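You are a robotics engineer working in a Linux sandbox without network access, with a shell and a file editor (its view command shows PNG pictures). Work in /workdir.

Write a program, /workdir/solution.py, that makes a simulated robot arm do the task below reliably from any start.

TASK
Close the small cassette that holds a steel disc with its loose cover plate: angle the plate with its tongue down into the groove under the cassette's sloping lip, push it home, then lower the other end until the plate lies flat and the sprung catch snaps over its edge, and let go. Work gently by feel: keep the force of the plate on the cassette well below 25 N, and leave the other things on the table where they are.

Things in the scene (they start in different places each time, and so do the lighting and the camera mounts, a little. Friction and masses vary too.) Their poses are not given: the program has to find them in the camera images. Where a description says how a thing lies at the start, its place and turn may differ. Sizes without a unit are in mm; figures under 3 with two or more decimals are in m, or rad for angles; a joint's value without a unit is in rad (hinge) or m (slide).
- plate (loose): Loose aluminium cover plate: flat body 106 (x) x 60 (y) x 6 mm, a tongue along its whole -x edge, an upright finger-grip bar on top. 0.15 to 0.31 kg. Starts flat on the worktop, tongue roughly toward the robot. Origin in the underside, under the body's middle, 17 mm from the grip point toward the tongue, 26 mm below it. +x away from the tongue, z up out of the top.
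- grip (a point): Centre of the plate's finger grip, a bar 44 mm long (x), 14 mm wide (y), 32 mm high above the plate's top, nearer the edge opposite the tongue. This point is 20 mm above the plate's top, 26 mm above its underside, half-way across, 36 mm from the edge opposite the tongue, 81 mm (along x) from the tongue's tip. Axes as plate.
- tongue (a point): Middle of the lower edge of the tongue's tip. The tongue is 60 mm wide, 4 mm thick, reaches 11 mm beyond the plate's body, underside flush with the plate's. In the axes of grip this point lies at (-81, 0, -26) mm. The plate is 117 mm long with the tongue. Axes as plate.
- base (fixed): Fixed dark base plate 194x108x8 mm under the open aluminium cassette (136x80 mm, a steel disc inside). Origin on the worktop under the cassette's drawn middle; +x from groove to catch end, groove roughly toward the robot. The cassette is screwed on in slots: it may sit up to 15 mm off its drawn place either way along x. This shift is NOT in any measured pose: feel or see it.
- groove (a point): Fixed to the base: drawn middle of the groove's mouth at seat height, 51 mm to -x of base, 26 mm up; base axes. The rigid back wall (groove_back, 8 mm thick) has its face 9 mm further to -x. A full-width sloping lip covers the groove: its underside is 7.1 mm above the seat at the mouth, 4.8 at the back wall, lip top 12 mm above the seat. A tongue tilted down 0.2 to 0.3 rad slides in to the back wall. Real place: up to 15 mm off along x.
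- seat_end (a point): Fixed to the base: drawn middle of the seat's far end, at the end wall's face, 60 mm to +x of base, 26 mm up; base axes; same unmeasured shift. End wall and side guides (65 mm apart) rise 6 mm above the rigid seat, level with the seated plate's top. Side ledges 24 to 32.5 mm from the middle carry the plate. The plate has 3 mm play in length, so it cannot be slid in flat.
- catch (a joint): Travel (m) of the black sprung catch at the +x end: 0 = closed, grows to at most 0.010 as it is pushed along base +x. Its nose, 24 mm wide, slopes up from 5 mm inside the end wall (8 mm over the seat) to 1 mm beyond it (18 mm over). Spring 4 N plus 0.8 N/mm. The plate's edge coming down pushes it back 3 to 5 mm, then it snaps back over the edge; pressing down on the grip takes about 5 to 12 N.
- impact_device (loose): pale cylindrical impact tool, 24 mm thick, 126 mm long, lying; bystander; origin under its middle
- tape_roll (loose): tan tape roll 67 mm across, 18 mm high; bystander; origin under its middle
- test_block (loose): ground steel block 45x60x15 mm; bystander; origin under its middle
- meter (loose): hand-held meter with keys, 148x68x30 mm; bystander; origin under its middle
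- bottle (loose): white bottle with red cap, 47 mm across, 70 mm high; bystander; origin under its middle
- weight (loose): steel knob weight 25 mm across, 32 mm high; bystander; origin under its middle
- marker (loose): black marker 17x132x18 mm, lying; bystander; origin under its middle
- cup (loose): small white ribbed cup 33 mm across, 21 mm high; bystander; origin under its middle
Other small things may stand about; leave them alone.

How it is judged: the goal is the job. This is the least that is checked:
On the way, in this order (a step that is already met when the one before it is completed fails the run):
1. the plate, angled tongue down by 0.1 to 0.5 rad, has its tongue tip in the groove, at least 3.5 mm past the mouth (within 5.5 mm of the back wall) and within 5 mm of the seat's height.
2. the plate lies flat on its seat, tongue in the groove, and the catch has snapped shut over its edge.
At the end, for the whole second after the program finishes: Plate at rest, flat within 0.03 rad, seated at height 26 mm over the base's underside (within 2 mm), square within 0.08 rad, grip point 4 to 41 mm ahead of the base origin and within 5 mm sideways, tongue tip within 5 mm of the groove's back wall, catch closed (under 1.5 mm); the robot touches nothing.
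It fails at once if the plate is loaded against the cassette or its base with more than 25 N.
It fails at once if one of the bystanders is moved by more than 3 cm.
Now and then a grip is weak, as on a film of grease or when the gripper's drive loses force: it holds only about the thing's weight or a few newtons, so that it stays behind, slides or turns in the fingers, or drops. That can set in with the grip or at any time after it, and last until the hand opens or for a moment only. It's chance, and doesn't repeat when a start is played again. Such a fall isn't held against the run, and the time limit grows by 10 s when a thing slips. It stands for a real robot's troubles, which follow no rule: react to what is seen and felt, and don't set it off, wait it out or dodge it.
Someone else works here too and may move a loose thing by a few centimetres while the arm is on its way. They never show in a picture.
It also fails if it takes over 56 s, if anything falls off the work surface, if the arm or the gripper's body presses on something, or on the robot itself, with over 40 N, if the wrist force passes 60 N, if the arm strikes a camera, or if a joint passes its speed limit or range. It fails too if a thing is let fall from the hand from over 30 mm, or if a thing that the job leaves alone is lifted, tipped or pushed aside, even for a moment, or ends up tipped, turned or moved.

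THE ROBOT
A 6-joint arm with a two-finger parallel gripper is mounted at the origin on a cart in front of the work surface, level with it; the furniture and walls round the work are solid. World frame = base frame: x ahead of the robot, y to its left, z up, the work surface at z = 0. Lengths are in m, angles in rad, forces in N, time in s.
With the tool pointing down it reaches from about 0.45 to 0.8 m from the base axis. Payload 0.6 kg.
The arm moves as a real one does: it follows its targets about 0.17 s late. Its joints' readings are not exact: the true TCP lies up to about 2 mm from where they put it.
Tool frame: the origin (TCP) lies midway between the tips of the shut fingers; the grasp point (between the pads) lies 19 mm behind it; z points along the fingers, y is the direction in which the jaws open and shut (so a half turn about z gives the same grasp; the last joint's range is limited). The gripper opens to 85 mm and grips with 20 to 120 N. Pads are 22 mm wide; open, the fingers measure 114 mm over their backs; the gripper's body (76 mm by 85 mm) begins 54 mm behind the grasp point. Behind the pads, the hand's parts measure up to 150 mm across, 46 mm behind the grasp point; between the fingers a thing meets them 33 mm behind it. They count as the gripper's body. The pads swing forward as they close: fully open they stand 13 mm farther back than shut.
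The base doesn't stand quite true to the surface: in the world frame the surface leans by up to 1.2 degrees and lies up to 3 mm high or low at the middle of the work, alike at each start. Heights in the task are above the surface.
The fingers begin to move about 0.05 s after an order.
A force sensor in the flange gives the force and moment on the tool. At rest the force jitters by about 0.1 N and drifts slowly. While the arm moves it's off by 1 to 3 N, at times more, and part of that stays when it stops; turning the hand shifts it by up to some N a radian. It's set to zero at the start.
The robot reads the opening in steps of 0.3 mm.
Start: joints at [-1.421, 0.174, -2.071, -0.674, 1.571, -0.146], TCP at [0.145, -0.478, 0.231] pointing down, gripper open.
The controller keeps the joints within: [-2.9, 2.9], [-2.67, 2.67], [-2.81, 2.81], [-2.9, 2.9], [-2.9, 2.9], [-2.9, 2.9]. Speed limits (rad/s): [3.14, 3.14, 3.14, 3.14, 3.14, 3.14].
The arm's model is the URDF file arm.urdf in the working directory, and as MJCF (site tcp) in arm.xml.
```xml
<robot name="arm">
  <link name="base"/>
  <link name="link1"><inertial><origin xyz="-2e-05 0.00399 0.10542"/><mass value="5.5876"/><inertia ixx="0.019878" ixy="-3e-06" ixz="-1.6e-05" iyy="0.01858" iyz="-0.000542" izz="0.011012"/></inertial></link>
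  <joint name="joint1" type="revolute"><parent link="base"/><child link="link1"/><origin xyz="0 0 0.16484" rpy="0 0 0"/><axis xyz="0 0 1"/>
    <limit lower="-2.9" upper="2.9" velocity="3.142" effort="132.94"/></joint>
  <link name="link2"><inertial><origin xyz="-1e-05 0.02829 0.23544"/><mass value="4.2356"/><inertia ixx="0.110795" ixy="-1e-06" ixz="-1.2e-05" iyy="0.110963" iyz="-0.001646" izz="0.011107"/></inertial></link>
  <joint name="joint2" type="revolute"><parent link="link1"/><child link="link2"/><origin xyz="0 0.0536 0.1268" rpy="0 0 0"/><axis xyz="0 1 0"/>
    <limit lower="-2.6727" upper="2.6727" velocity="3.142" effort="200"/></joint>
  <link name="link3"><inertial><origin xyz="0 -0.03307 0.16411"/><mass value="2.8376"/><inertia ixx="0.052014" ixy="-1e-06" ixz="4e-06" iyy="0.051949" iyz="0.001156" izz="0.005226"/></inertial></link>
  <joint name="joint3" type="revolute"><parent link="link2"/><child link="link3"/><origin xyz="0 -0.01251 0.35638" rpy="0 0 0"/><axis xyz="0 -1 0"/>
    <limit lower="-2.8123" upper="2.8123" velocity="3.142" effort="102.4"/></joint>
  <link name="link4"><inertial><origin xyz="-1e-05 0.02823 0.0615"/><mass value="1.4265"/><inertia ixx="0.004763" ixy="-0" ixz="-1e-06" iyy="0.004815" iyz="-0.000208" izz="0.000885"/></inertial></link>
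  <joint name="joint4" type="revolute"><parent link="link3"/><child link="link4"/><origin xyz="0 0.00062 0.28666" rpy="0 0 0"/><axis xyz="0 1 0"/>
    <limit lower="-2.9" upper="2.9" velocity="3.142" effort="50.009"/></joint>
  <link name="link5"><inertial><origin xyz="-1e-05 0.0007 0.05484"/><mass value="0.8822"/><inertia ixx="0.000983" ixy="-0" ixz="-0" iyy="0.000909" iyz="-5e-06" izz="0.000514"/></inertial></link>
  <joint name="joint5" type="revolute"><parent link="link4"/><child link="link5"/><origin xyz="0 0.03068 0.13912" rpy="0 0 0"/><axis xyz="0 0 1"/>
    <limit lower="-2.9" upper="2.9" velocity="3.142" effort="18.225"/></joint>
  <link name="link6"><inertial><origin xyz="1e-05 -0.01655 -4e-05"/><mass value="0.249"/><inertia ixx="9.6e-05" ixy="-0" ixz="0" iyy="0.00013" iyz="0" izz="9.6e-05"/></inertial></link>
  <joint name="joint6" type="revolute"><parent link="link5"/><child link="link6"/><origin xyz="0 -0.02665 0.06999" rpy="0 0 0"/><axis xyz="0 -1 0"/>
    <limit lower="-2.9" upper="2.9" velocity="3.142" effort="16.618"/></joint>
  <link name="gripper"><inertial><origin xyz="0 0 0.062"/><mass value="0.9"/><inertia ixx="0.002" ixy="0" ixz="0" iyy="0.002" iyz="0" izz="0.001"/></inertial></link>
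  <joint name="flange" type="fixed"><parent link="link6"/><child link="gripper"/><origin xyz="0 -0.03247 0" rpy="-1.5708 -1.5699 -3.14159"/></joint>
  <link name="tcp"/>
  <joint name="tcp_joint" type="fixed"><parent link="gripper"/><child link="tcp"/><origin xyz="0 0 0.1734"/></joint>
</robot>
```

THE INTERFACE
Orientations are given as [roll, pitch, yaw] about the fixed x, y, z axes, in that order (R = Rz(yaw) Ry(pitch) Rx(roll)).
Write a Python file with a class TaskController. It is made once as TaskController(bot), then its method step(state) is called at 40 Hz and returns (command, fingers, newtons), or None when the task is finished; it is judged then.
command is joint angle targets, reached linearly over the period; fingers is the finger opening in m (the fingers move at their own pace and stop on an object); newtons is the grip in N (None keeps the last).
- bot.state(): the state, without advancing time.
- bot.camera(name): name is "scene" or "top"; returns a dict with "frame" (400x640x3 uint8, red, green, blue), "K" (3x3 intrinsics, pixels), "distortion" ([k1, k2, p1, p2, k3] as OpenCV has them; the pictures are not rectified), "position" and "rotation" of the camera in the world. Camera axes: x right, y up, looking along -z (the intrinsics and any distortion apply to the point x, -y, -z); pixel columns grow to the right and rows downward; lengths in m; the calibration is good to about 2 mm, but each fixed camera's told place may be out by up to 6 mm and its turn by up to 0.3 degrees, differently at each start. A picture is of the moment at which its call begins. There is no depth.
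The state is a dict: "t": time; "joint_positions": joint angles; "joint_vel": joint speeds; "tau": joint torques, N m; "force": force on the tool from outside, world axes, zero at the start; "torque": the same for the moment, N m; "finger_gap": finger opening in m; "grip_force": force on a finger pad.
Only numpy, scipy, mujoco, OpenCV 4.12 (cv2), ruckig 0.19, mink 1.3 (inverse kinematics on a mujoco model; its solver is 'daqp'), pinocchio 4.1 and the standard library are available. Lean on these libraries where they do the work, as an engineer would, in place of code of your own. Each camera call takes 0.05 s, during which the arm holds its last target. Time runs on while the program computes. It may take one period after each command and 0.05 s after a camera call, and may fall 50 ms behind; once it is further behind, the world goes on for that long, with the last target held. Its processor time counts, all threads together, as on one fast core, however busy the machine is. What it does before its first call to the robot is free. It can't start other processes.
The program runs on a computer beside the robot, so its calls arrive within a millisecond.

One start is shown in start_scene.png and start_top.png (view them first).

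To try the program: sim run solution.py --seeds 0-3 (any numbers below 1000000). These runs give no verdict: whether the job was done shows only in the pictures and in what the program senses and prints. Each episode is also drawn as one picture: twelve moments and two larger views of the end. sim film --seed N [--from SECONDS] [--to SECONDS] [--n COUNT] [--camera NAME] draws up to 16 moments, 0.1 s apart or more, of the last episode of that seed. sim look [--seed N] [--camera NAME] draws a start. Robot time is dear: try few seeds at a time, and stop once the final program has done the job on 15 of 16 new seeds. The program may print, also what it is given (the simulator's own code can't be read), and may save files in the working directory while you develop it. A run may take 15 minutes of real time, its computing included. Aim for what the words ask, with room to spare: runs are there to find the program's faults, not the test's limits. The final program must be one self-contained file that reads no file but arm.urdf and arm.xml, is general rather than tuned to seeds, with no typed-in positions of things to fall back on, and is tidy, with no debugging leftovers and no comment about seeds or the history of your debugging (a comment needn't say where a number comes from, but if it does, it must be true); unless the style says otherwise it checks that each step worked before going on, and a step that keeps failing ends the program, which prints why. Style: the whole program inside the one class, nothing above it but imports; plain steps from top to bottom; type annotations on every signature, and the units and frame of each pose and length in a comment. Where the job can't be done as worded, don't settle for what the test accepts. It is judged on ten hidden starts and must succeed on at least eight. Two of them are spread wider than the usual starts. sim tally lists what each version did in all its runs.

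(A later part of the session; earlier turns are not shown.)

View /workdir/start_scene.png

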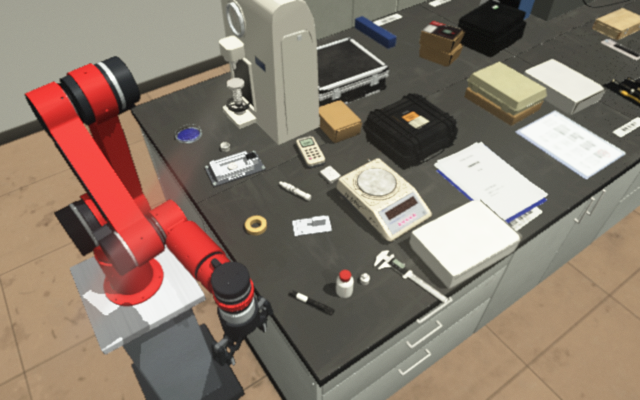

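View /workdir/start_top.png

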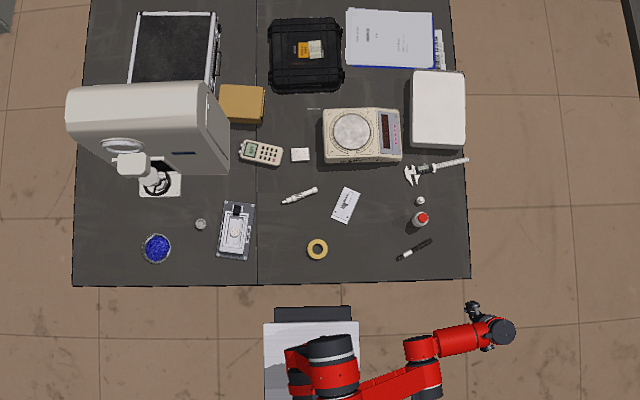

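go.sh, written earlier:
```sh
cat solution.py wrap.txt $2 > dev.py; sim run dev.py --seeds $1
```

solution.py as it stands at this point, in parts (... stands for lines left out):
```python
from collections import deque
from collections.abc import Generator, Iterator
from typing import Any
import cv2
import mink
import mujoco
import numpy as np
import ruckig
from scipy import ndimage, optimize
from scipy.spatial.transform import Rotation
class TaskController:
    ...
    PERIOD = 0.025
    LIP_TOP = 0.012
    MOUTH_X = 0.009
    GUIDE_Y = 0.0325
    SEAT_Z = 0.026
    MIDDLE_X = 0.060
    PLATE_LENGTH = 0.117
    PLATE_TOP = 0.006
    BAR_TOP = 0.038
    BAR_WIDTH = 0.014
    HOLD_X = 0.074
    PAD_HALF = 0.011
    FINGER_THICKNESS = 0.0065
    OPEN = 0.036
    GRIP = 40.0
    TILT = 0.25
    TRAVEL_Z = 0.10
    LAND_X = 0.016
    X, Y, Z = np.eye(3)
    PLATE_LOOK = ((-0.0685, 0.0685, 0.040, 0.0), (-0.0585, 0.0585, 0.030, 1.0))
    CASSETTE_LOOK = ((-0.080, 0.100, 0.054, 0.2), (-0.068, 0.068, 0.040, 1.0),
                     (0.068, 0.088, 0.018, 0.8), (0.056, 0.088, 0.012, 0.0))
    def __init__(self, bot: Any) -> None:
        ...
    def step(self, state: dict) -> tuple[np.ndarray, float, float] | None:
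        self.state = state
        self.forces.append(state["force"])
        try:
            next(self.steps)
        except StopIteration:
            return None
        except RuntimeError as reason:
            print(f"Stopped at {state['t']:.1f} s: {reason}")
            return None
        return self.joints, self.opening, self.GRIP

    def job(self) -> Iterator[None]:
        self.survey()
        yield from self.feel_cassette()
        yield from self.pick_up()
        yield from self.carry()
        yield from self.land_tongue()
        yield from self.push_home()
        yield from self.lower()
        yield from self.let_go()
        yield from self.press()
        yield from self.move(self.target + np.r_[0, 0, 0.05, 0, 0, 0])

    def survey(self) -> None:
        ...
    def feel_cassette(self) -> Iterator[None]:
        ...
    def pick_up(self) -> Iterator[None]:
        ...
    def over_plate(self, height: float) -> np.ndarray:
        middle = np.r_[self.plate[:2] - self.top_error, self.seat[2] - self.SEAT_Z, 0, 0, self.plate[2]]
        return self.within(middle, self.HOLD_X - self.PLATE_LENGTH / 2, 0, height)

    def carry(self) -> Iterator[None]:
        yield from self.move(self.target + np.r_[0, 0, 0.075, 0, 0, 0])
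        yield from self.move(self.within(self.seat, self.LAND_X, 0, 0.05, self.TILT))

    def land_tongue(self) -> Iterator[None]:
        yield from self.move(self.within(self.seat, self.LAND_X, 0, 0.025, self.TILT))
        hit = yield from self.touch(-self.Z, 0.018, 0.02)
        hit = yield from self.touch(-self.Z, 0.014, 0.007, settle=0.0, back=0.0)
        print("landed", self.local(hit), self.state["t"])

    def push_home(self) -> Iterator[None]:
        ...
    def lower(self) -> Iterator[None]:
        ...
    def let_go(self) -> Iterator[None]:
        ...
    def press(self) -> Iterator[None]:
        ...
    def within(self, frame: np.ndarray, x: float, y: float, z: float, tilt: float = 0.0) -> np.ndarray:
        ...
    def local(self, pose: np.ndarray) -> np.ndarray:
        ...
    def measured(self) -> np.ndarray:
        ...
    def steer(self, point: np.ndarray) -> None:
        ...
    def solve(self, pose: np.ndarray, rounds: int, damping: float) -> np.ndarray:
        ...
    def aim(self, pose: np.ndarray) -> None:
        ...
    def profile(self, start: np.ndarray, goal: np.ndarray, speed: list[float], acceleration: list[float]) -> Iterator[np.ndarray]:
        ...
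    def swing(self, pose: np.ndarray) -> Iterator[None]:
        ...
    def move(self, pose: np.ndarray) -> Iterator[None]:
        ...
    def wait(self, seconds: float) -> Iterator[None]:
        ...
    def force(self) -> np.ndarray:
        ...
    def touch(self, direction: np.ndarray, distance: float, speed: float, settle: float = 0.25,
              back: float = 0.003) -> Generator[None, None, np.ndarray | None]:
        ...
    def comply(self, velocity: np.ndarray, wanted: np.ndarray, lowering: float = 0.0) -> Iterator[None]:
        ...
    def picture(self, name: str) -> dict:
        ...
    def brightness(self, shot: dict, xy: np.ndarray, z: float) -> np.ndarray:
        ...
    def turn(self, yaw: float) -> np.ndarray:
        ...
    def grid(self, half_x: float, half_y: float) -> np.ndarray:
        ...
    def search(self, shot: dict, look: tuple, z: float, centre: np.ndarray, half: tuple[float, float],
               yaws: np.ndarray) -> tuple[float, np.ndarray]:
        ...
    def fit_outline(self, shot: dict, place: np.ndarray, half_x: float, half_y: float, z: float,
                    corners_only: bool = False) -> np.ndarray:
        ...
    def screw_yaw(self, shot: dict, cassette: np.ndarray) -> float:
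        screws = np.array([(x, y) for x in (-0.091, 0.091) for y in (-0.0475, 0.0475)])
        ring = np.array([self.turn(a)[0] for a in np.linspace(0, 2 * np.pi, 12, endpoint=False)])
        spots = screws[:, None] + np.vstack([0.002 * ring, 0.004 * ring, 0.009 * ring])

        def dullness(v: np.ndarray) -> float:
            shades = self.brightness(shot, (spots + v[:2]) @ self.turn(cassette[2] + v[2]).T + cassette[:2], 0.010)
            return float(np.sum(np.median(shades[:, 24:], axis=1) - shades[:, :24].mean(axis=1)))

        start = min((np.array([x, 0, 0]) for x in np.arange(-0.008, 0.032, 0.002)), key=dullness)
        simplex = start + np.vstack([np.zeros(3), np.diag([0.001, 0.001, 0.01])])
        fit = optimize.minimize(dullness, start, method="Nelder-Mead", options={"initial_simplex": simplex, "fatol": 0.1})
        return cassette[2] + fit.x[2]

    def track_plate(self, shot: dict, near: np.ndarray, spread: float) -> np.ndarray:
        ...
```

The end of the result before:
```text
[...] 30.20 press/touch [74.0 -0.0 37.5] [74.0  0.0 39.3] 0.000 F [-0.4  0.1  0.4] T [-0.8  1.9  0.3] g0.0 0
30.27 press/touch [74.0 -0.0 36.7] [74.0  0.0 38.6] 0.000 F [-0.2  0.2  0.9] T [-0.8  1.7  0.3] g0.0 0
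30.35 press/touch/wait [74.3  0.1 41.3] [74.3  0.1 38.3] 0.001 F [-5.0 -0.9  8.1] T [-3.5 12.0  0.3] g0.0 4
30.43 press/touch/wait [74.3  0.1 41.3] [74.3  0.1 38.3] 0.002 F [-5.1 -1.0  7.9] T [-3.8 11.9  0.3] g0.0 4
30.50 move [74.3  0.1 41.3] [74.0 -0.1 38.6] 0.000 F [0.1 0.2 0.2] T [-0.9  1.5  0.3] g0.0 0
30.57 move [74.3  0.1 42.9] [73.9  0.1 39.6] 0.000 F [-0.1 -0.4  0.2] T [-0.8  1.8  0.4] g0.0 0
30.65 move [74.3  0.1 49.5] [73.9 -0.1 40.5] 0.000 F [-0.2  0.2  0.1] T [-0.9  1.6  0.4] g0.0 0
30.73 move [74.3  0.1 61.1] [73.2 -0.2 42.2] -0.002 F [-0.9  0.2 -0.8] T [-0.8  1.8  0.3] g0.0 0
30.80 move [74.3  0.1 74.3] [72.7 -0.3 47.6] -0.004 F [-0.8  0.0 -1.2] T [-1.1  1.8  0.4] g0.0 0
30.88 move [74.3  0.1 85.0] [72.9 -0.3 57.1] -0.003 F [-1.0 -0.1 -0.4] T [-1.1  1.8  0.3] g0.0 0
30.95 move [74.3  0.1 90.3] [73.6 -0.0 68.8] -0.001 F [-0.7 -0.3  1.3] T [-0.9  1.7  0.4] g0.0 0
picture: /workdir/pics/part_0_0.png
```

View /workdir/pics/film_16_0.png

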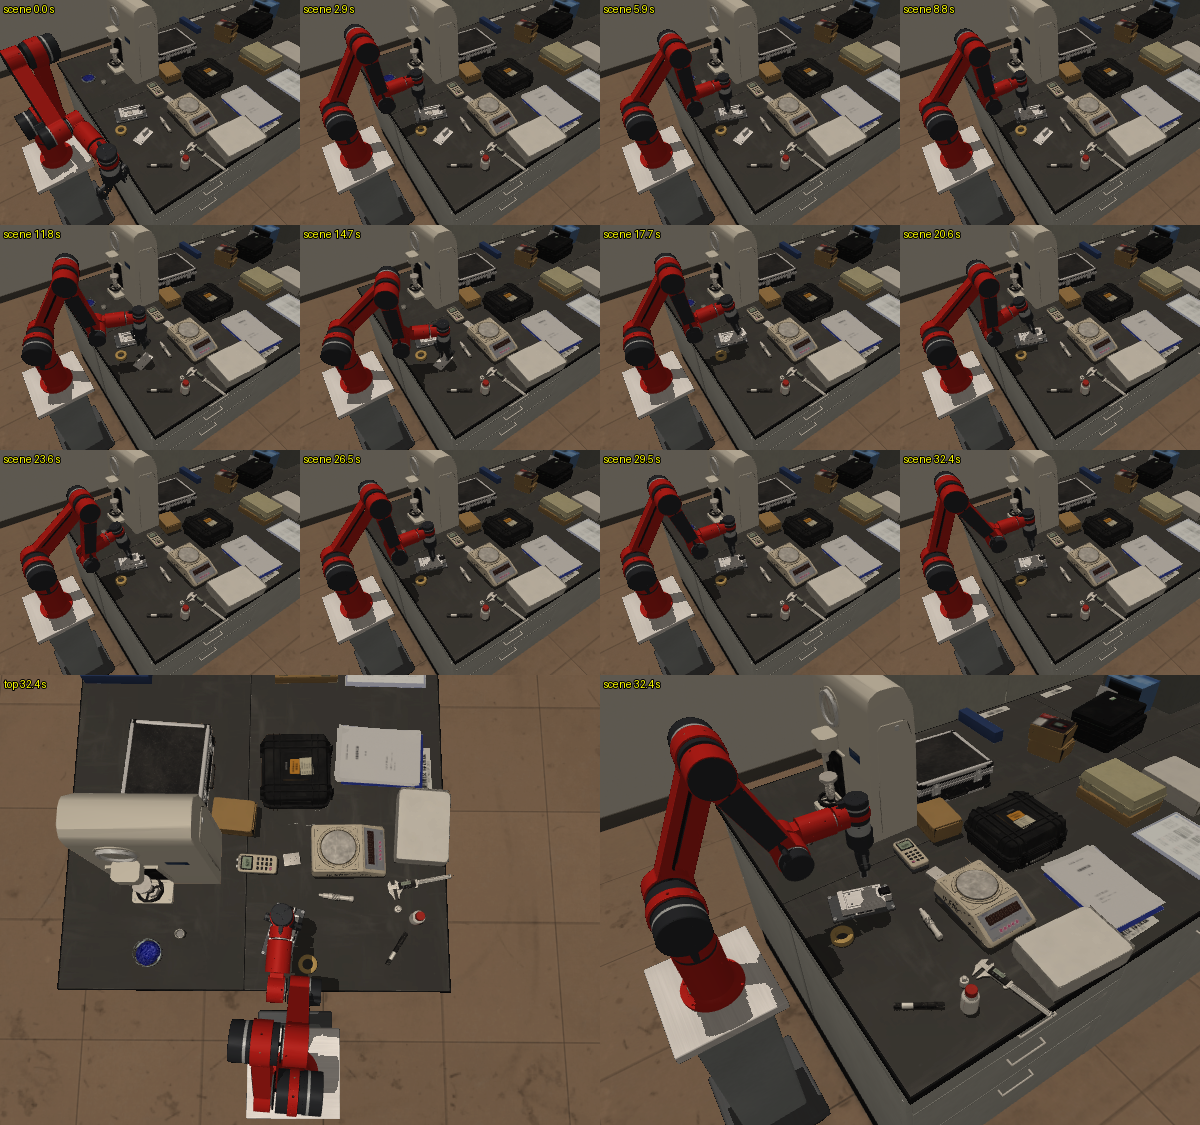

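```bash
cd /workdir; cat > solution.py <<'E'
from collections import deque
from collections.abc import Generator, Iterator
from typing import Any

import cv2
import mink
import mujoco
import numpy as np
import ruckig
from scipy import ndimage, optimize
from scipy.spatial.transform import Rotation


class TaskController:
    """Closes the cassette with its cover plate: the cameras find both, touch does the fine work.

    Units are m, rad, s and N throughout. Frames:
      world  the robot's base frame.
      seat   origin in the middle of the groove's back wall at seat height, x toward the catch, z up.
      hand   origin at the TCP, axes as those of a plate held in it (x away from the tongue, z up).
    A pose is [x, y, z, roll, pitch, yaw] and a place is [x, y, yaw], both in the world frame.
    The steps are generators that yield once per control period.
    """

    PERIOD = 0.025              # s
    ATTEMPTS = 5
    X, Y, Z = np.eye(3)         # directions, seat frame

    # Cassette: m, seat frame.
    LIP_TOP = 0.012             # z of the lip's top
    MOUTH_X = 0.009             # x of the lip's front face
    MIDDLE_X = 0.060            # x of the cassette's middle
    GUIDE_Y = 0.0325            # |y| of the side guides' inner faces
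    WORKTOP_Z = -0.026          # z of the worktop
    LAND_X = 0.019              # x at which the tongue is set on the seat
    TILT = 0.24                 # rad, tongue down, while it is pushed home

    # Plate: m, from the lower edge of the tongue's tip, plate axes.
    PLATE_MIDDLE = 0.0585       # x of the outline's middle
    PLATE_TOP = 0.006           # z of the body's top
    BAR_TOP = 0.038             # z of the grip bar's top
    BAR_WIDTH = 0.014           # along y
    HOLD_X = 0.071              # x at which the bar is held, close to the centre of mass
    PRESS_X = 0.085             # x at which the bar is pressed

    # Gripper: m, hand frame.
    PAD_HALF = 0.011            # half a pad's width, along x
    FINGER = 0.0065             # a fingertip's thickness, along y
    OPEN = 0.038                # opening that clears the bar and keeps the fingertips over the plate
    GRIP = 40.0                 # N

    # Looks from above: boxes (from x, to x, half width; m from the outline's middle) and their shades.
    PLATE_LOOK = ((-0.0685, 0.0685, 0.040, 0.0), (-0.0585, 0.0585, 0.030, 1.0))
    CASSETTE_LOOK = ((-0.080, 0.100, 0.054, 0.2), (-0.068, 0.068, 0.040, 1.0),
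                     (0.068, 0.088, 0.018, 0.8), (0.056, 0.088, 0.012, 0.0))
    BENCH = ((0.58, 0.0), (0.27, 0.48))   # middle and half size of the area searched: m, world x and y
    CELL = 0.003                          # m, cell of the search grid

    def __init__(self, bot: Any) -> None:
        cv2.setNumThreads(1)
        model = mujoco.MjModel.from_xml_path("arm.xml")
        self.arm = mink.Configuration(model)
        self.reach = mink.FrameTask("tcp", "site", position_cost=1.0, orientation_cost=0.3)
        self.limits = [mink.ConfigurationLimit(model)]
        self.bot = bot
        self.state = bot.state()
        self.joints = self.state["joint_positions"].copy()   # commanded, rad
        self.opening = 0.0                    # commanded, m
        self.point = np.zeros(3)              # the point being steered: m, hand frame
        self.target = self.measured()         # commanded pose of that point
        self.lookout = self.target.copy()     # TCP pose that leaves the cameras' view free
        self.forces = deque(maxlen=6)         # latest readings: N, world axes
        self.zero = np.zeros(3)               # reading without contact: N, world axes
        self.seat = np.zeros(6)               # pose of the seat frame
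        self.plate = np.zeros(3)              # place of the plate's middle when it is not held
        self.top_error = np.zeros(3)          # place seen by the top camera less the true place
        self.scene_error = None               # the same for the scene camera, if it sees the plate
        self.first_view = {}                  # top picture of the start
        self.first_plate = np.zeros(3)        # place of the plate as seen in it
        self.steps = self.job()

    def step(self, state: dict) -> tuple[np.ndarray, float, float] | None:
        self.state = state
        self.forces.append(state["force"])
        try:
            next(self.steps)
        except StopIteration:
            return None
        except RuntimeError as reason:
            print(f"Stopped at {state['t']:.1f} s: {reason}")
            return None
        return self.joints, self.opening, self.GRIP

    # ---- The job ----

    def job(self) -> Iterator[None]:
        self.survey()
        yield from self.feel_cassette()
        for _ in range(self.ATTEMPTS):
            if self.plate_in_cassette():
                ready = yield from self.grasp_in_cassette()
            else:
                ready = (yield from self.pick_up()) and (yield from self.carry()) and (yield from self.land_tongue())
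            if ready and (yield from self.push_home()):
                yield from self.lower()
                yield from self.let_go()
                if (yield from self.check_seated()):
                    yield from self.rise(0.09)
                    print(f"Cassette closed at {self.state['t']:.1f} s")
                    return
            if self.holding():
                yield from self.lay_on_catch()
            else:
                yield from self.look_again()
        raise RuntimeError(f"the cassette is still open after {self.ATTEMPTS} attempts")

    def survey(self) -> None:
        """Finds the cassette and the plate, as the top camera places them."""
        top, scene = self.picture("top"), self.picture("scene")
        score, cassette = self.search(top, self.CASSETTE_LOOK, 0.032, *self.BENCH, np.arange(-1.3, 1.31, 0.1))
        if score < 0.55:
            raise RuntimeError("the cassette is not to be seen")
        cassette = self.fit_outline(top, cassette, 0.068, 0.040, 0.032, corners_only=True)
        yaw = (cassette[2] + self.screw_yaw(top, cassette)) / 2
        self.seat = self.within(np.r_[cassette[:2], -self.WORKTOP_Z, 0, 0, yaw], -self.MIDDLE_X, 0, 0)
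        plate = self.find_plate(top, *self.BENCH, 0.0, 1.5, 0.7)
        if plate is None:
            raise RuntimeError("the plate is not to be seen")
        self.first_view, self.first_plate, self.plate = top, plate, plate
        self.match_scene_camera(scene)

    def feel_cassette(self) -> Iterator[None]:
        """Fixes the seat frame with the shut fingers: lip top for z, lip face for x, both guides for y."""
        seen = self.seat.copy()
        yield from self.swing(self.in_seat(0, 0, 0.08))
        yield from self.move(self.in_seat(0, 0, self.LIP_TOP + 0.014))
        lip = yield from self.probe("the lip's top", -self.Z, 0.030, 0.015)
        self.seat = self.in_seat(0, 0, lip[2] - self.LIP_TOP)

        depth, span = 0.003, self.GUIDE_Y - self.FINGER   # TCP z, and |y| when a finger meets a guide
        yield from self.move(self.in_seat(0.038, 0, self.LIP_TOP + 0.004))
        yield from self.move(self.in_seat(0.038, 0, depth))
        mouth = yield from self.probe("the lip's face", -self.X, 0.040, 0.02)
        self.seat = self.in_seat(mouth[0] - self.PAD_HALF - self.MOUTH_X, 0, 0)

        yield from self.move(self.in_seat(0.028, span - 0.018, depth))
        left = yield from self.probe("the left guide", self.Y, 0.040, 0.02)
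        yield from self.move(self.in_seat(0.028, left[1] - 2 * span + 0.005, depth))
        right = yield from self.probe("the right guide", -self.Y, 0.012, 0.02)
        if abs(left[1] - right[1] - 2 * span) > 0.003:
            raise RuntimeError("the guides are not as far apart as they should be")
        self.seat = self.in_seat(0, (left[1] + right[1]) / 2, 0)

        self.top_error[:2] = (seen - self.seat)[:2]
        self.plate = self.plate - self.top_error
        if self.scene_error is not None:
            self.scene_error = self.scene_error + self.top_error
        yield from self.rise(0.06)

    def pick_up(self) -> Generator[None, None, bool]:
        """Goes to the plate, looks whether it has been moved meanwhile, and takes it by the bar."""
        self.opening = self.OPEN
        yield from self.swing(self.over_plate(0.10))
        yield from self.move(self.over_plate(0.065))
        if self.scene_error is not None:
            yield from self.wait(0.15)
            expected = self.plate + self.scene_error
            seen = self.find_plate(self.picture("scene"), expected[:2], (0.07, 0.07), expected[2], 0.7, 0.45)
            if seen is None:
                return self.failed("the plate is no longer where it was")
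            if np.any(abs(seen - expected) > [0.003, 0.003, 0.05]):
                self.plate = seen - self.scene_error
                yield from self.move(self.over_plate(0.065))
        yield from self.tare()
        top = yield from self.touch(-self.Z, (0.045, 0.035), (0.030, 0.015))
        if top is None:
            return self.failed("the fingers did not meet the plate")
        if self.scene_error is not None and self.local(top)[2] - self.WORKTOP_Z > 0.025:
            return self.failed("the fingers met something above the plate")
        return (yield from self.close_on_bar(top))

    def close_on_bar(self, top: np.ndarray) -> Generator[None, None, bool]:
        """Grips the bar just above the pose where the open fingers met the plate, then steers the tongue's tip."""
        yield from self.move(self.within(top, 0, 0, 0.004))
        self.opening = 0.0
        yield from self.wait(0.45)
        if not self.holding():
            return self.failed("the fingers did not close on the bar")
        swing_forward = 0.0015   # m that the pads advance while they close
        self.steer(np.array([-self.HOLD_X, 0, swing_forward - 0.004 - self.PLATE_TOP]))
        return True

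    def carry(self) -> Generator[None, None, bool]:
        """Lifts the plate clear of the things on the table and brings it, tilted, over the seat."""
        yield from self.rise(0.06)
        yield from self.wait(0.1)
        if self.holding():
            yield from self.move(self.in_seat(self.LAND_X, 0, 0.055, self.TILT))
        if self.holding():
            yield from self.move(self.in_seat(self.LAND_X, 0, 0.028, self.TILT))
        return self.holding() or self.failed("the plate slipped out of the fingers")

    def land_tongue(self) -> Generator[None, None, bool]:
        """Sets the tongue on the seat. Meeting it at another height means the plate has shifted in the hand."""
        yield from self.tare()
        tip = yield from self.touch(-self.Z, (0.022, 0.022), (0.012, 0.008), back=0.0)
        if tip is None or abs(self.local(tip)[2]) > 0.003 or not self.holding():
            return self.failed("the tongue did not meet the seat where it should")
        return True

    def push_home(self) -> Generator[None, None, bool]:
        """Slides the tongue along the seat, bearing lightly on it, until the back wall stops it."""
        while self.force()[0] < 5.0:
            x, _, z = self.local(self.measured())
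            if x < -0.008 or abs(z) > 0.005 or not self.holding():
                return self.failed("the plate gave way in the fingers while being pushed")
            yield from self.comply(-0.008 * self.X, (None, 0.0, 2.5))
        self.aim(self.measured())
        if self.local(self.target)[0] > 0.007:
            return self.failed("the tongue was stopped short of the groove")
        # The tip is now known to lie at the seat frame's origin.
        self.steer(self.point + self.rotation(self.target).inv().apply(self.seat[:3] - self.target[:3]))
        return True

    def lower(self) -> Iterator[None]:
        """Turns the plate down about its tongue, through the catch and onto the seat."""
        while self.tilt() > 0.14:
            yield from self.comply(np.zeros(3), (2.0, 0.0, 2.0), 0.12)
        # The force rises while the catch is pushed back, and falls when the catch snaps over the edge.
        peak = 0.0
        while self.tilt() > -0.025 and peak < 11.0 and not (self.tilt() < 0.04 and self.force()[2] < peak - 3.0):
            peak = max(peak, self.force()[2])
            yield from self.comply(np.zeros(3), (None, 0.0, None), 0.06 if self.tilt() > 0.04 else 0.04)
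        yield from self.wait(0.15)
        while self.tilt() > -0.025 and self.force()[2] < 3.0:
            yield from self.comply(np.zeros(3), (None, 0.0, None), 0.03)
        self.aim(self.measured())

    def let_go(self) -> Iterator[None]:
        self.opening = self.OPEN
        yield from self.wait(0.35)
        self.steer(np.zeros(3))

    def check_seated(self) -> Generator[None, None, bool]:
        """Feels the bar's height with the shut fingers, and presses on it if the plate still stands on the catch."""
        yield from self.move(self.in_seat(self.PRESS_X, 0, self.BAR_TOP + 0.016))
        self.opening = 0.0
        yield from self.wait(0.15)
        yield from self.tare()
        bar = yield from self.touch(-self.Z, (0.022, 0.010), back=0.001)
        if bar is None:
            return self.failed("the bar is not over the seat")
        if self.local(bar)[2] > self.BAR_TOP + 0.001:
            for _ in range(round(4.0 / self.PERIOD)):
                if self.local(self.measured())[2] < self.BAR_TOP + 0.001 and self.force()[2] > 4.0:
                    break
                yield from self.comply(np.zeros(3), (0.0, 0.0, 13.0))
            bar = self.measured()
            self.aim(bar)
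        return abs(self.local(bar)[2] - self.BAR_TOP) < 0.0025 or self.failed("the plate does not lie flat")

    # ---- Recovery ----

    def lay_on_catch(self) -> Iterator[None]:
        """Rests the plate with its tongue on the seat and its far end on the catch, to take a new grip."""
        while self.tilt() > 0.0 and self.force()[2] < 6.0:
            yield from self.comply(np.zeros(3), (None, 0.0, 2.5), 0.12)
        self.aim(self.measured())
        middle = self.in_seat(max(self.local(self.target)[0], 0.0) + self.PLATE_MIDDLE, 0, 0)
        self.plate = middle[[0, 1, 5]]
        yield from self.let_go()

    def grasp_in_cassette(self) -> Generator[None, None, bool]:
        """Takes the plate as it rests on the catch and tilts it up about its tongue."""
        tip_x = max(self.local(np.r_[self.plate[:2], self.seat[2]])[0] - self.PLATE_MIDDLE, 0.0)   # seat frame
        resting = self.in_seat(tip_x, 0, 0, np.interp(tip_x, [0.0, 0.005, 0.030], [0.12, 0.155, 0.19]))
        self.opening = self.OPEN
        if self.local(self.target)[2] > self.BAR_TOP:
            yield from self.swing(self.within(resting, self.HOLD_X, 0, 0.08))
        yield from self.move(self.within(resting, self.HOLD_X, 0, self.PLATE_TOP + 0.014))
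        yield from self.tare()
        top = yield from self.touch(-self.Z, (0.026, 0.012))
        if top is None:
            return self.failed("the fingers did not meet the plate")
        empty = self.zero
        if not (yield from self.close_on_bar(top)):
            return False
        self.zero = empty - 2.3 * self.Z   # N, the weight of an average plate
        while self.tilt() < self.TILT and self.force()[2] > -4.0:
            yield from self.comply(np.zeros(3), (0.0, 0.0, 2.5), -0.10)
        return True

    def look_again(self) -> Iterator[None]:
        """Takes the arm out of the cameras' view and finds where the plate has got to."""
        yield from self.let_go()
        yield from self.rise(0.10)
        yield from self.swing(self.lookout)
        yield from self.wait(0.25)
        top, scene = self.picture("top"), self.picture("scene")
        seen = self.find_plate(top, *self.BENCH, 0.0, 1.5, 0.8)
        if seen is not None:
            self.plate = seen - self.top_error
            self.match_scene_camera(scene)
        else:
            self.plate = self.find_fallen_plate(top) - self.top_error
            self.scene_error = None

    def plate_in_cassette(self) -> bool:
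        x, y, _ = self.local(np.r_[self.plate[:2], self.seat[2]])
        return -0.006 < x - self.PLATE_MIDDLE < 0.030 and abs(y) < 0.008 and abs(self.plate[2] - self.seat[5]) < 0.15

    def holding(self) -> bool:
        return abs(self.state["finger_gap"] - self.BAR_WIDTH) < 0.003

    def failed(self, reason: str) -> bool:
        print(f"At {self.state['t']:.1f} s {reason}")
        return False

    # ---- Frames ----

    def rotation(self, pose: np.ndarray) -> Rotation:
        return Rotation.from_euler("xyz", pose[3:])

    def within(self, frame: np.ndarray, x: float, y: float, z: float, tilt: float = 0.0) -> np.ndarray:
        """Pose of the point (x, y, z) of a frame, tilted tongue down from that frame's axes."""
        turn = self.rotation(frame)
        return np.r_[frame[:3] + turn.apply([x, y, z]), (turn * Rotation.from_euler("y", -tilt)).as_euler("xyz")]

    def in_seat(self, x: float, y: float, z: float, tilt: float = 0.0) -> np.ndarray:
        return self.within(self.seat, x, y, z, tilt)

    def local(self, pose: np.ndarray) -> np.ndarray:
        """Position of a pose in the seat frame."""
        return self.rotation(self.seat).inv().apply(pose[:3] - self.seat[:3])

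    def over_plate(self, height: float) -> np.ndarray:
        """TCP pose over the holding point of the loose plate, at a height above the worktop."""
        middle = np.r_[self.plate[:2], self.seat[2] + self.WORKTOP_Z, 0, 0, self.plate[2]]
        return self.within(middle, self.HOLD_X - self.PLATE_MIDDLE, 0, height)

    def tilt(self) -> float:
        """Commanded tilt of the hand, tongue down."""
        return self.seat[4] - self.target[4]

    def measured(self) -> np.ndarray:
        """Pose of the steered point, from the joint readings."""
        self.arm.update(self.state["joint_positions"])
        tcp = self.arm.get_transform_frame_to_world("tcp", "site")
        hand = tcp.rotation().as_matrix() * [1, -1, -1]
        return np.r_[tcp.translation() + hand @ self.point, Rotation.from_matrix(hand).as_euler("xyz")]

    def steer(self, point: np.ndarray) -> None:
        """Makes another point of the hand frame the steered one, without moving."""
        self.target = self.within(self.target, *(point - self.point))
        self.point = point

    # ---- Motion and touch ----

    def solve(self, pose: np.ndarray, rounds: int, damping: float) -> np.ndarray:
        """Joint angles that put the steered point at a pose."""
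        hand = self.rotation(pose).as_matrix()
        self.reach.set_target(mink.SE3.from_rotation_and_translation(
            mink.SO3.from_matrix(hand * [1, -1, -1]), pose[:3] - hand @ self.point))
        self.arm.update(self.joints)
        for _ in range(rounds):
            change = mink.solve_ik(self.arm, [self.reach], 1.0, "daqp", damping, limits=self.limits)
            self.arm.integrate_inplace(change, 1.0)
        return self.arm.q

    def aim(self, pose: np.ndarray) -> None:
        self.target = pose.copy()
        self.joints = self.solve(pose, 2, 1e-6)

    def profile(self, start: np.ndarray, goal: np.ndarray, speed: list[float],
                acceleration: list[float]) -> Iterator[np.ndarray]:
        """One waypoint per period along a jerk-limited straight line from rest to rest."""
        task = ruckig.InputParameter(6)
        task.current_position, task.target_position = start, goal
        task.max_velocity, task.max_acceleration = speed, acceleration
        task.max_jerk = [10 * limit for limit in acceleration]
        task.synchronization = ruckig.Synchronization.Phase
        path = ruckig.Trajectory(6)
        ruckig.Ruckig(6).calculate(task, path)
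        for t in np.arange(0, path.duration, self.PERIOD) + self.PERIOD:
            yield np.array(path.at_time(min(t, path.duration))[0])

    def swing(self, pose: np.ndarray) -> Iterator[None]:
        """Moves to a pose along a straight line in joint space."""
        for joints in self.profile(self.joints, self.solve(pose, 40, 1e-2), [1.6] * 6, [3.5] * 6):
            self.joints = joints
            yield
        self.aim(pose)

    def move(self, pose: np.ndarray) -> Iterator[None]:
        """Moves to a pose along a straight line in the world."""
        for between in self.profile(self.target, pose, [0.4] * 3 + [1.2] * 3, [1.0] * 3 + [3.0] * 3):
            self.aim(between)
            yield

    def rise(self, height: float) -> Iterator[None]:
        """Moves straight up to a height over the seat."""
        yield from self.move(self.target + np.r_[0, 0, max(height - self.local(self.target)[2], 0.0), 0, 0, 0])

    def wait(self, seconds: float) -> Iterator[None]:
        for _ in range(round(seconds / self.PERIOD)):
            yield

    def tare(self) -> Iterator[None]:
        yield from self.wait(0.25)
        self.zero = np.mean(self.forces, axis=0)

    def force(self) -> np.ndarray:
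        """Contact force on the hand and what it holds: N, seat axes."""
        return self.rotation(self.seat).inv().apply((self.forces[-1] + self.forces[-2]) / 2 - self.zero)

    def touch(self, direction: np.ndarray, *legs: tuple[float, float],
              back: float = 0.003) -> Generator[None, None, np.ndarray | None]:
        """Advances by legs of (m, m/s); at a contact backs off by `back` m and returns the contact's pose."""
        way = np.r_[self.rotation(self.seat).apply(direction), 0, 0, 0]
        for distance, speed in legs:
            for _ in range(round(distance / speed / self.PERIOD)):
                self.aim(self.target + way * speed * self.PERIOD)
                yield
                if -self.force() @ direction > 2.5:
                    contact = self.measured()
                    self.aim(contact - way * back)
                    yield from self.wait(0.15)
                    return contact
        return None

    def probe(self, what: str, direction: np.ndarray, distance: float,
              speed: float) -> Generator[None, None, np.ndarray]:
        """Feels for a part of the cassette and returns the TCP's position at contact, in the seat frame."""
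        yield from self.tare()
        contact = yield from self.touch(direction, (distance, speed))
        if contact is None:
            raise RuntimeError(f"the fingers did not find {what}")
        return self.local(contact)

    def comply(self, velocity: np.ndarray, wanted: tuple[float | None, ...], lowering: float = 0.0) -> Iterator[None]:
        """Moves for one period at a velocity (m/s, seat axes) while the tilt falls at `lowering` rad/s.

        Along each axis with a wanted force (N) the hand also gives way in proportion to the force's error.
        """
        error = np.array([0.0 if goal is None else felt - goal for felt, goal in zip(self.force(), wanted)])
        way = self.rotation(self.seat).apply(velocity + np.clip(0.0005 * error, -0.006, 0.006))
        self.aim(self.target + np.r_[way, 0, lowering, 0] * self.PERIOD)
        yield

    # ---- Vision ----

    def picture(self, name: str) -> dict:
        shot = self.bot.camera(name)
        return {**shot, "grey": shot["frame"].min(axis=2).astype(np.float32)}

    def brightness(self, shot: dict, xy: np.ndarray, z: float) -> np.ndarray:
        """Grey values of a picture at the world points (xy, z)."""
        world = np.concatenate([xy, np.full_like(xy[..., :1], z)], axis=-1)
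        rays = (world - shot["position"]) @ Rotation.from_euler("xyz", shot["rotation"]).as_matrix() * [1, -1, -1]
        pixels = cv2.projectPoints(rays.reshape(-1, 3), np.zeros(3), np.zeros(3), shot["K"], shot["distortion"])[0]
        values = ndimage.map_coordinates(shot["grey"], pixels[:, 0, ::-1].T, order=1, mode="nearest")
        return values.reshape(xy.shape[:-1])

    def turn(self, yaw: float) -> np.ndarray:
        return np.array([[np.cos(yaw), -np.sin(yaw)], [np.sin(yaw), np.cos(yaw)]])

    def grid(self, half_x: float, half_y: float) -> np.ndarray:
        """Cell centres (m, world axes) of a rectangle about zero."""
        counts = (round(half / self.CELL) for half in (half_x, half_y))
        return np.stack(np.meshgrid(*(np.arange(-n, n + 1) * self.CELL for n in counts), indexing="ij"), axis=-1)

    def search(self, shot: dict, look: tuple, z: float, centre: Any, half: tuple[float, float],
               yaws: np.ndarray) -> tuple[float, np.ndarray]:
        """Correlation and place of the best match of a look, at world height z, within a rectangle."""
        radius = max(np.hypot(max(-x0, x1), half_y) for x0, x1, half_y, _ in look)
        patch, area = self.grid(radius, radius), self.grid(half[0] + radius, half[1] + radius) + centre
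        image = self.brightness(shot, area, z)
        image = np.clip(image / np.median(image) - 1, -0.5, 1.2)
        best = (-1.0, np.zeros(3))
        for yaw in yaws:
            x, y = np.moveaxis(patch @ self.turn(yaw), -1, 0)
            template, mask = np.zeros((2, *x.shape), np.float32)
            for x0, x1, half_y, shade in look:
                box = (x0 < x) & (x < x1) & (abs(y) < half_y)
                template[box], mask[box] = shade, 1
            match = np.nan_to_num(cv2.matchTemplate(image, template, cv2.TM_CCOEFF_NORMED, mask=mask), posinf=0)
            _, score, _, (column, row) = cv2.minMaxLoc(match)
            if score > best[0]:
                best = (score, np.r_[area[row + len(patch) // 2, column + len(patch) // 2], yaw])
        return best

    def fit_outline(self, shot: dict, place: np.ndarray, half_x: float, half_y: float, z: float,
                    corners_only: bool = False) -> np.ndarray:
        """Refines the place of a bright rectangle at world height z; corners_only skips the cassette's lugs and catch."""
        xs, ys = (np.arange(0.004 - half, half - 0.003, 0.002) for half in (half_x, half_y))
        edge = [(x, s * half_y, 0, s) for s in (1, -1) for x in xs if not corners_only or abs(x) > 0.032]
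        edge += [(s * half_x, y, s, 0) for s in (1, -1) for y in ys if not corners_only or s < 0 or abs(y) > 0.024]
        points, normals = np.hsplit(np.array(edge), 2)
        across = np.linspace(-0.007, 0.007, 29)
        lines = points[:, None] + normals[:, None] * across[:, None]
        # How a shift in x and y, a turn and a growth of the outline move each edge point outward.
        effect = np.c_[normals, points[:, 0] * normals[:, 1] - points[:, 1] * normals[:, 0], np.ones(len(edge))]
        for _ in range(3):
            shades = self.brightness(shot, lines @ self.turn(place[2]).T + place[:2], z)
            fall = np.minimum(ndimage.gaussian_filter1d(shades, 2, axis=1, order=1), 0) ** 2
            offsets = fall @ across / (fall.sum(axis=1) + 1e-9)
            fit = optimize.least_squares(lambda v: effect @ v - offsets, np.zeros(4), loss="soft_l1", f_scale=0.0015).x
            place = place + np.r_[self.turn(place[2]) @ fit[:2], fit[2]]
        return place

    def screw_yaw(self, shot: dict, cassette: np.ndarray) -> float:
        """Yaw of the base plate from the four bright screw heads in its corners."""
        screws = np.array([(x, y) for x in (-0.091, 0.091) for y in (-0.0475, 0.0475)])   # m from the base's middle
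        ring = np.array([self.turn(angle)[0] for angle in np.linspace(0, 2 * np.pi, 12, endpoint=False)])
        spots = screws[:, None] + np.vstack([0.002 * ring, 0.004 * ring, 0.009 * ring])

        def dullness(shift: np.ndarray) -> float:
            xy = (spots + shift[:2]) @ self.turn(cassette[2] + shift[2]).T + cassette[:2]
            shades = self.brightness(shot, xy, 0.010)
            return float(np.sum(np.median(shades[:, 24:], axis=1) - shades[:, :24].mean(axis=1)))

        start = min((np.array([x, 0, 0]) for x in np.arange(-0.008, 0.032, 0.002)), key=dullness)
        options = {"initial_simplex": start + np.vstack([np.zeros(3), np.diag([0.001, 0.001, 0.01])]), "fatol": 0.1}
        return cassette[2] + optimize.minimize(dullness, start, method="Nelder-Mead", options=options).x[2]

    def find_plate(self, shot: dict, centre: Any, half: tuple[float, float], yaw: float, yaw_spread: float,
                   least_score: float) -> np.ndarray | None:
        """Place of the plate lying free on the worktop, as this camera has it."""
        yaws = yaw + np.arange(-yaw_spread, yaw_spread + 0.01, 0.1)
        score, place = self.search(shot, self.PLATE_LOOK, 0.005, centre, half, yaws)
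        return self.fit_outline(shot, place, self.PLATE_MIDDLE, 0.030, 0.005) if score > least_score else None

    def match_scene_camera(self, scene: dict) -> None:
        """Notes where the scene camera puts the plate, for the top camera is hidden once the arm is over it."""
        seen = self.find_plate(scene, self.plate[:2], (0.03, 0.03), self.plate[2], 0.2, 0.45)
        self.scene_error = None if seen is None else seen - self.plate

    def find_fallen_plate(self, top: dict) -> np.ndarray:
        """Place of a plate that lies on something bright: where its shade fits better than the first picture does."""
        raise RuntimeError("the plate is not to be seen")
E
cat > wrap.txt <<'E'

import pickle, time, os
np.set_printoptions(precision=4,suppress=True,linewidth=200)
_Base=TaskController
class TaskController(_Base):
    def __init__(s,bot):
        s.log=[]; s.shots=[]; super().__init__(bot)
    def picture(s,name):
        p=super().picture(name); s.shots.append((name,s.state['t'],p)); return p
    def tag(s):
        g=s.steps; n=[]
        while g is not None and hasattr(g,'gi_code'): n.append(g.gi_code.co_name); g=g.gi_yieldfrom
        return '/'.join(n[1:])
    def search(s,*a):
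        r=super().search(*a); s.notes.append('m%.2f'%r[0]); return r
    notes=[]
    def touch(s,*a,**k):
        r=yield from super().touch(*a,**k)
        s.notes.append('%s%s'%(s.tag().split('/')[0][:4],None if r is None else (s.local(r)*1e3).round(1).tolist()))
        return r
    def close_on_bar(s,top):
        s.notes.append('TOP%s moved%s'%(top[:3],((s.plate+s.top_error-s.first_plate)*1e3).round()))
        return (yield from super().close_on_bar(top))
    def step(s,st):
        try: r=super().step(st)
        except Exception:
            import traceback; print(traceback.format_exc()[-600:]); r=None
        if r is None:
            f='logs/%d.pkl'%time.time_ns(); pickle.dump((s.log,s.shots),open(f,'wb'))
            print(f,'SEAT',s.seat,'err',(s.top_error[:2]*1e3).round(1)); print(' '.join(s.notes)); s.notes.clear()
            import itertools; o=[]
            for k,g in itertools.groupby(s.log,lambda l:l[0].split('/')[0]):
                g=list(g)
                if k in('land_tongue','push_home','lower','check_seated','lay_on_catch','grasp_in_cassette'):
                    h=[l for l in g if 'move' not in l[0] and 'swing' not in l[0] and 'tare' not in l[0]] or g
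                    o.append('%s@%.1f F%.0f end%s %.3f'%(k,g[0][1]['t'],max(np.linalg.norm(l[5]) for l in h),(g[-1][3]*1e3).round(1).tolist(),-g[-1][4][1]))
            print(' | '.join(o))
            return None
        m=s.measured()
        s.log.append((s.tag(),st,s.local(s.target),s.local(m),m[3:],s.rotation(s.seat).inv().apply(st['force']-s.zero),s.rotation(s.seat).inv().apply(st['torque'])))
        return r
E
bash go.sh 1-4
```

```text
seed 1: ran (32.8 s, 0.72 s of it while the program computed)
  peaks (forces smoothed over 0.04 s; joint_speed as a share of its limit): {'wrist_N': 13.29, 'joint_speed': 0.51}
  printed:
    Cassette closed at 31.5 s
    logs/1799213861665234373.pkl SEAT [ 0.3625 -0.1994  0.0239  0.      0.      0.2668] err [-4.7  9. ]
    m0.80 m0.89 m0.75 [0.1, -0.1, 9.9] [22.2, -0.0, 3.2] [28.1, 16.0, 3.3] [28.0, -35.9, 2.7] m0.75 [222.7, 432.2, -24.2] TOP[ 0.4634  0.2762 -0.0003] moved[0. 0. 0.] [19.2, -0.2, 0.8] [85.3, -0.3, 38.6]
    land_tongue@18.6 F5 end[19.4, -0.5, 0.7] 0.242 | push_home@20.9 F5 end[1.7, 0.2, 1.1] 0.244 | lower@23.4 F7 end[1.5, -0.4, 1.2] -0.008 | check_seated@28.1 F11 end[85.3, -0.6, 38.6] 0.001
seed 2: ran (32.57 s, 0.77 s of it while the program computed)
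  peaks (forces smoothed over 0.04 s; joint_speed as a share of its limit): {'wrist_N': 13.53, 'joint_speed': 0.51}; upsets: ['plate was moved 19 mm at 1.9 s']
  printed:
    Cassette closed at 31.3 s
    logs/1799213867550465682.pkl SEAT [ 0.4258  0.2024  0.021   0.      0.     -0.2436] err [6.4 2.4]
    m0.78 m0.89 m0.73 [0.1, 0.1, 7.0] [14.4, 0.0, 3.3] [28.0, 22.1, 2.9] [28.0, -29.8, 3.1] m0.73 [189.9, -285.0, -18.5] TOP[ 0.5414 -0.12    0.0025] moved[17. -9. -1.] [19.5, 0.2, -0.1] [85.4, 0.3, 38.3]
    land_tongue@19.3 F5 end[19.7, 0.4, -0.2] 0.243 | push_home@21.6 F5 end[-0.5, -0.0, -1.2] 0.244 | lower@24.4 F8 end[1.6, 0.3, 1.2] 0.036 | check_seated@27.8 F12 end[85.4, 0.4, 38.3] 0.002
seed 3: ran (33.87 s, 0.75 s of it while the program computed)
  peaks (forces smoothed over 0.04 s; joint_speed as a share of its limit): {'wrist_N': 9.72, 'joint_speed': 0.5}; upsets: ['plate was moved 25 mm at 7.4 s']
  printed:
    Cassette closed at 32.6 s
    logs/1799213864358174912.pkl SEAT [ 0.3794 -0.1633  0.024   0.      0.      0.0495] err [-0.7 -7.2]
    m0.81 m0.90 m0.71 [0.1, -0.0, 10.0] [21.1, -0.0, 3.3] [28.0, 33.1, 3.1] [28.0, -18.8, 2.9] m0.70 [107.7, 317.4, -23.4] TOP[0.4712 0.159  0.0006] moved[-13.  20. -42.] [19.4, -0.2, 0.5] [85.3, -0.1, 38.2]
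    land_tongue@19.5 F6 end[19.7, -0.4, 0.4] 0.242 | push_home@21.8 F5 end[1.6, -0.1, 1.0] 0.244 | lower@24.3 F8 end[1.7, -0.8, 1.2] -0.011 | check_seated@29.1 F11 end[85.4, -0.2, 38.2] 0.002
seed 4: ran (36.42 s, 0.77 s of it while the program computed)
  peaks (forces smoothed over 0.04 s; joint_speed as a share of its limit): {'wrist_N': 16.83, 'joint_speed': 0.51}
  printed:
    Cassette closed at 35.1 s
    logs/1799213865125506397.pkl SEAT [ 0.445   0.1562  0.02    0.      0.     -0.2551] err [-5.9  0.9]
    m0.81 m0.92 m0.76 [0.1, 0.1, 6.0] [25.9, -0.0, 3.1] [28.0, 26.5, 2.9] [28.0, -25.3, 3.1] m0.79 [135.9, -256.6, -17.2] TOP[ 0.5117 -0.1264  0.0027] moved[0. 0. 0.] [19.6, 0.2, 1.0] [85.2, 0.1, 39.7]
    land_tongue@18.0 F5 end[19.9, 0.3, 0.9] 0.243 | push_home@20.2 F5 end[-0.6, 0.6, 1.5] 0.246 | lower@23.1 F9 end[1.5, 0.8, 1.4] -0.007 | check_seated@27.8 F18 end[85.2, 0.1, 39.6] 0.014
seed 1 drawn, picture: /workdir/pics/film_20_1.png
seed 2 drawn, picture: /workdir/pics/film_20_2.png
seed 3 drawn, picture: /workdir/pics/film_20_3.png
seed 4 drawn, picture: /workdir/pics/film_20_4.png
4 run
```

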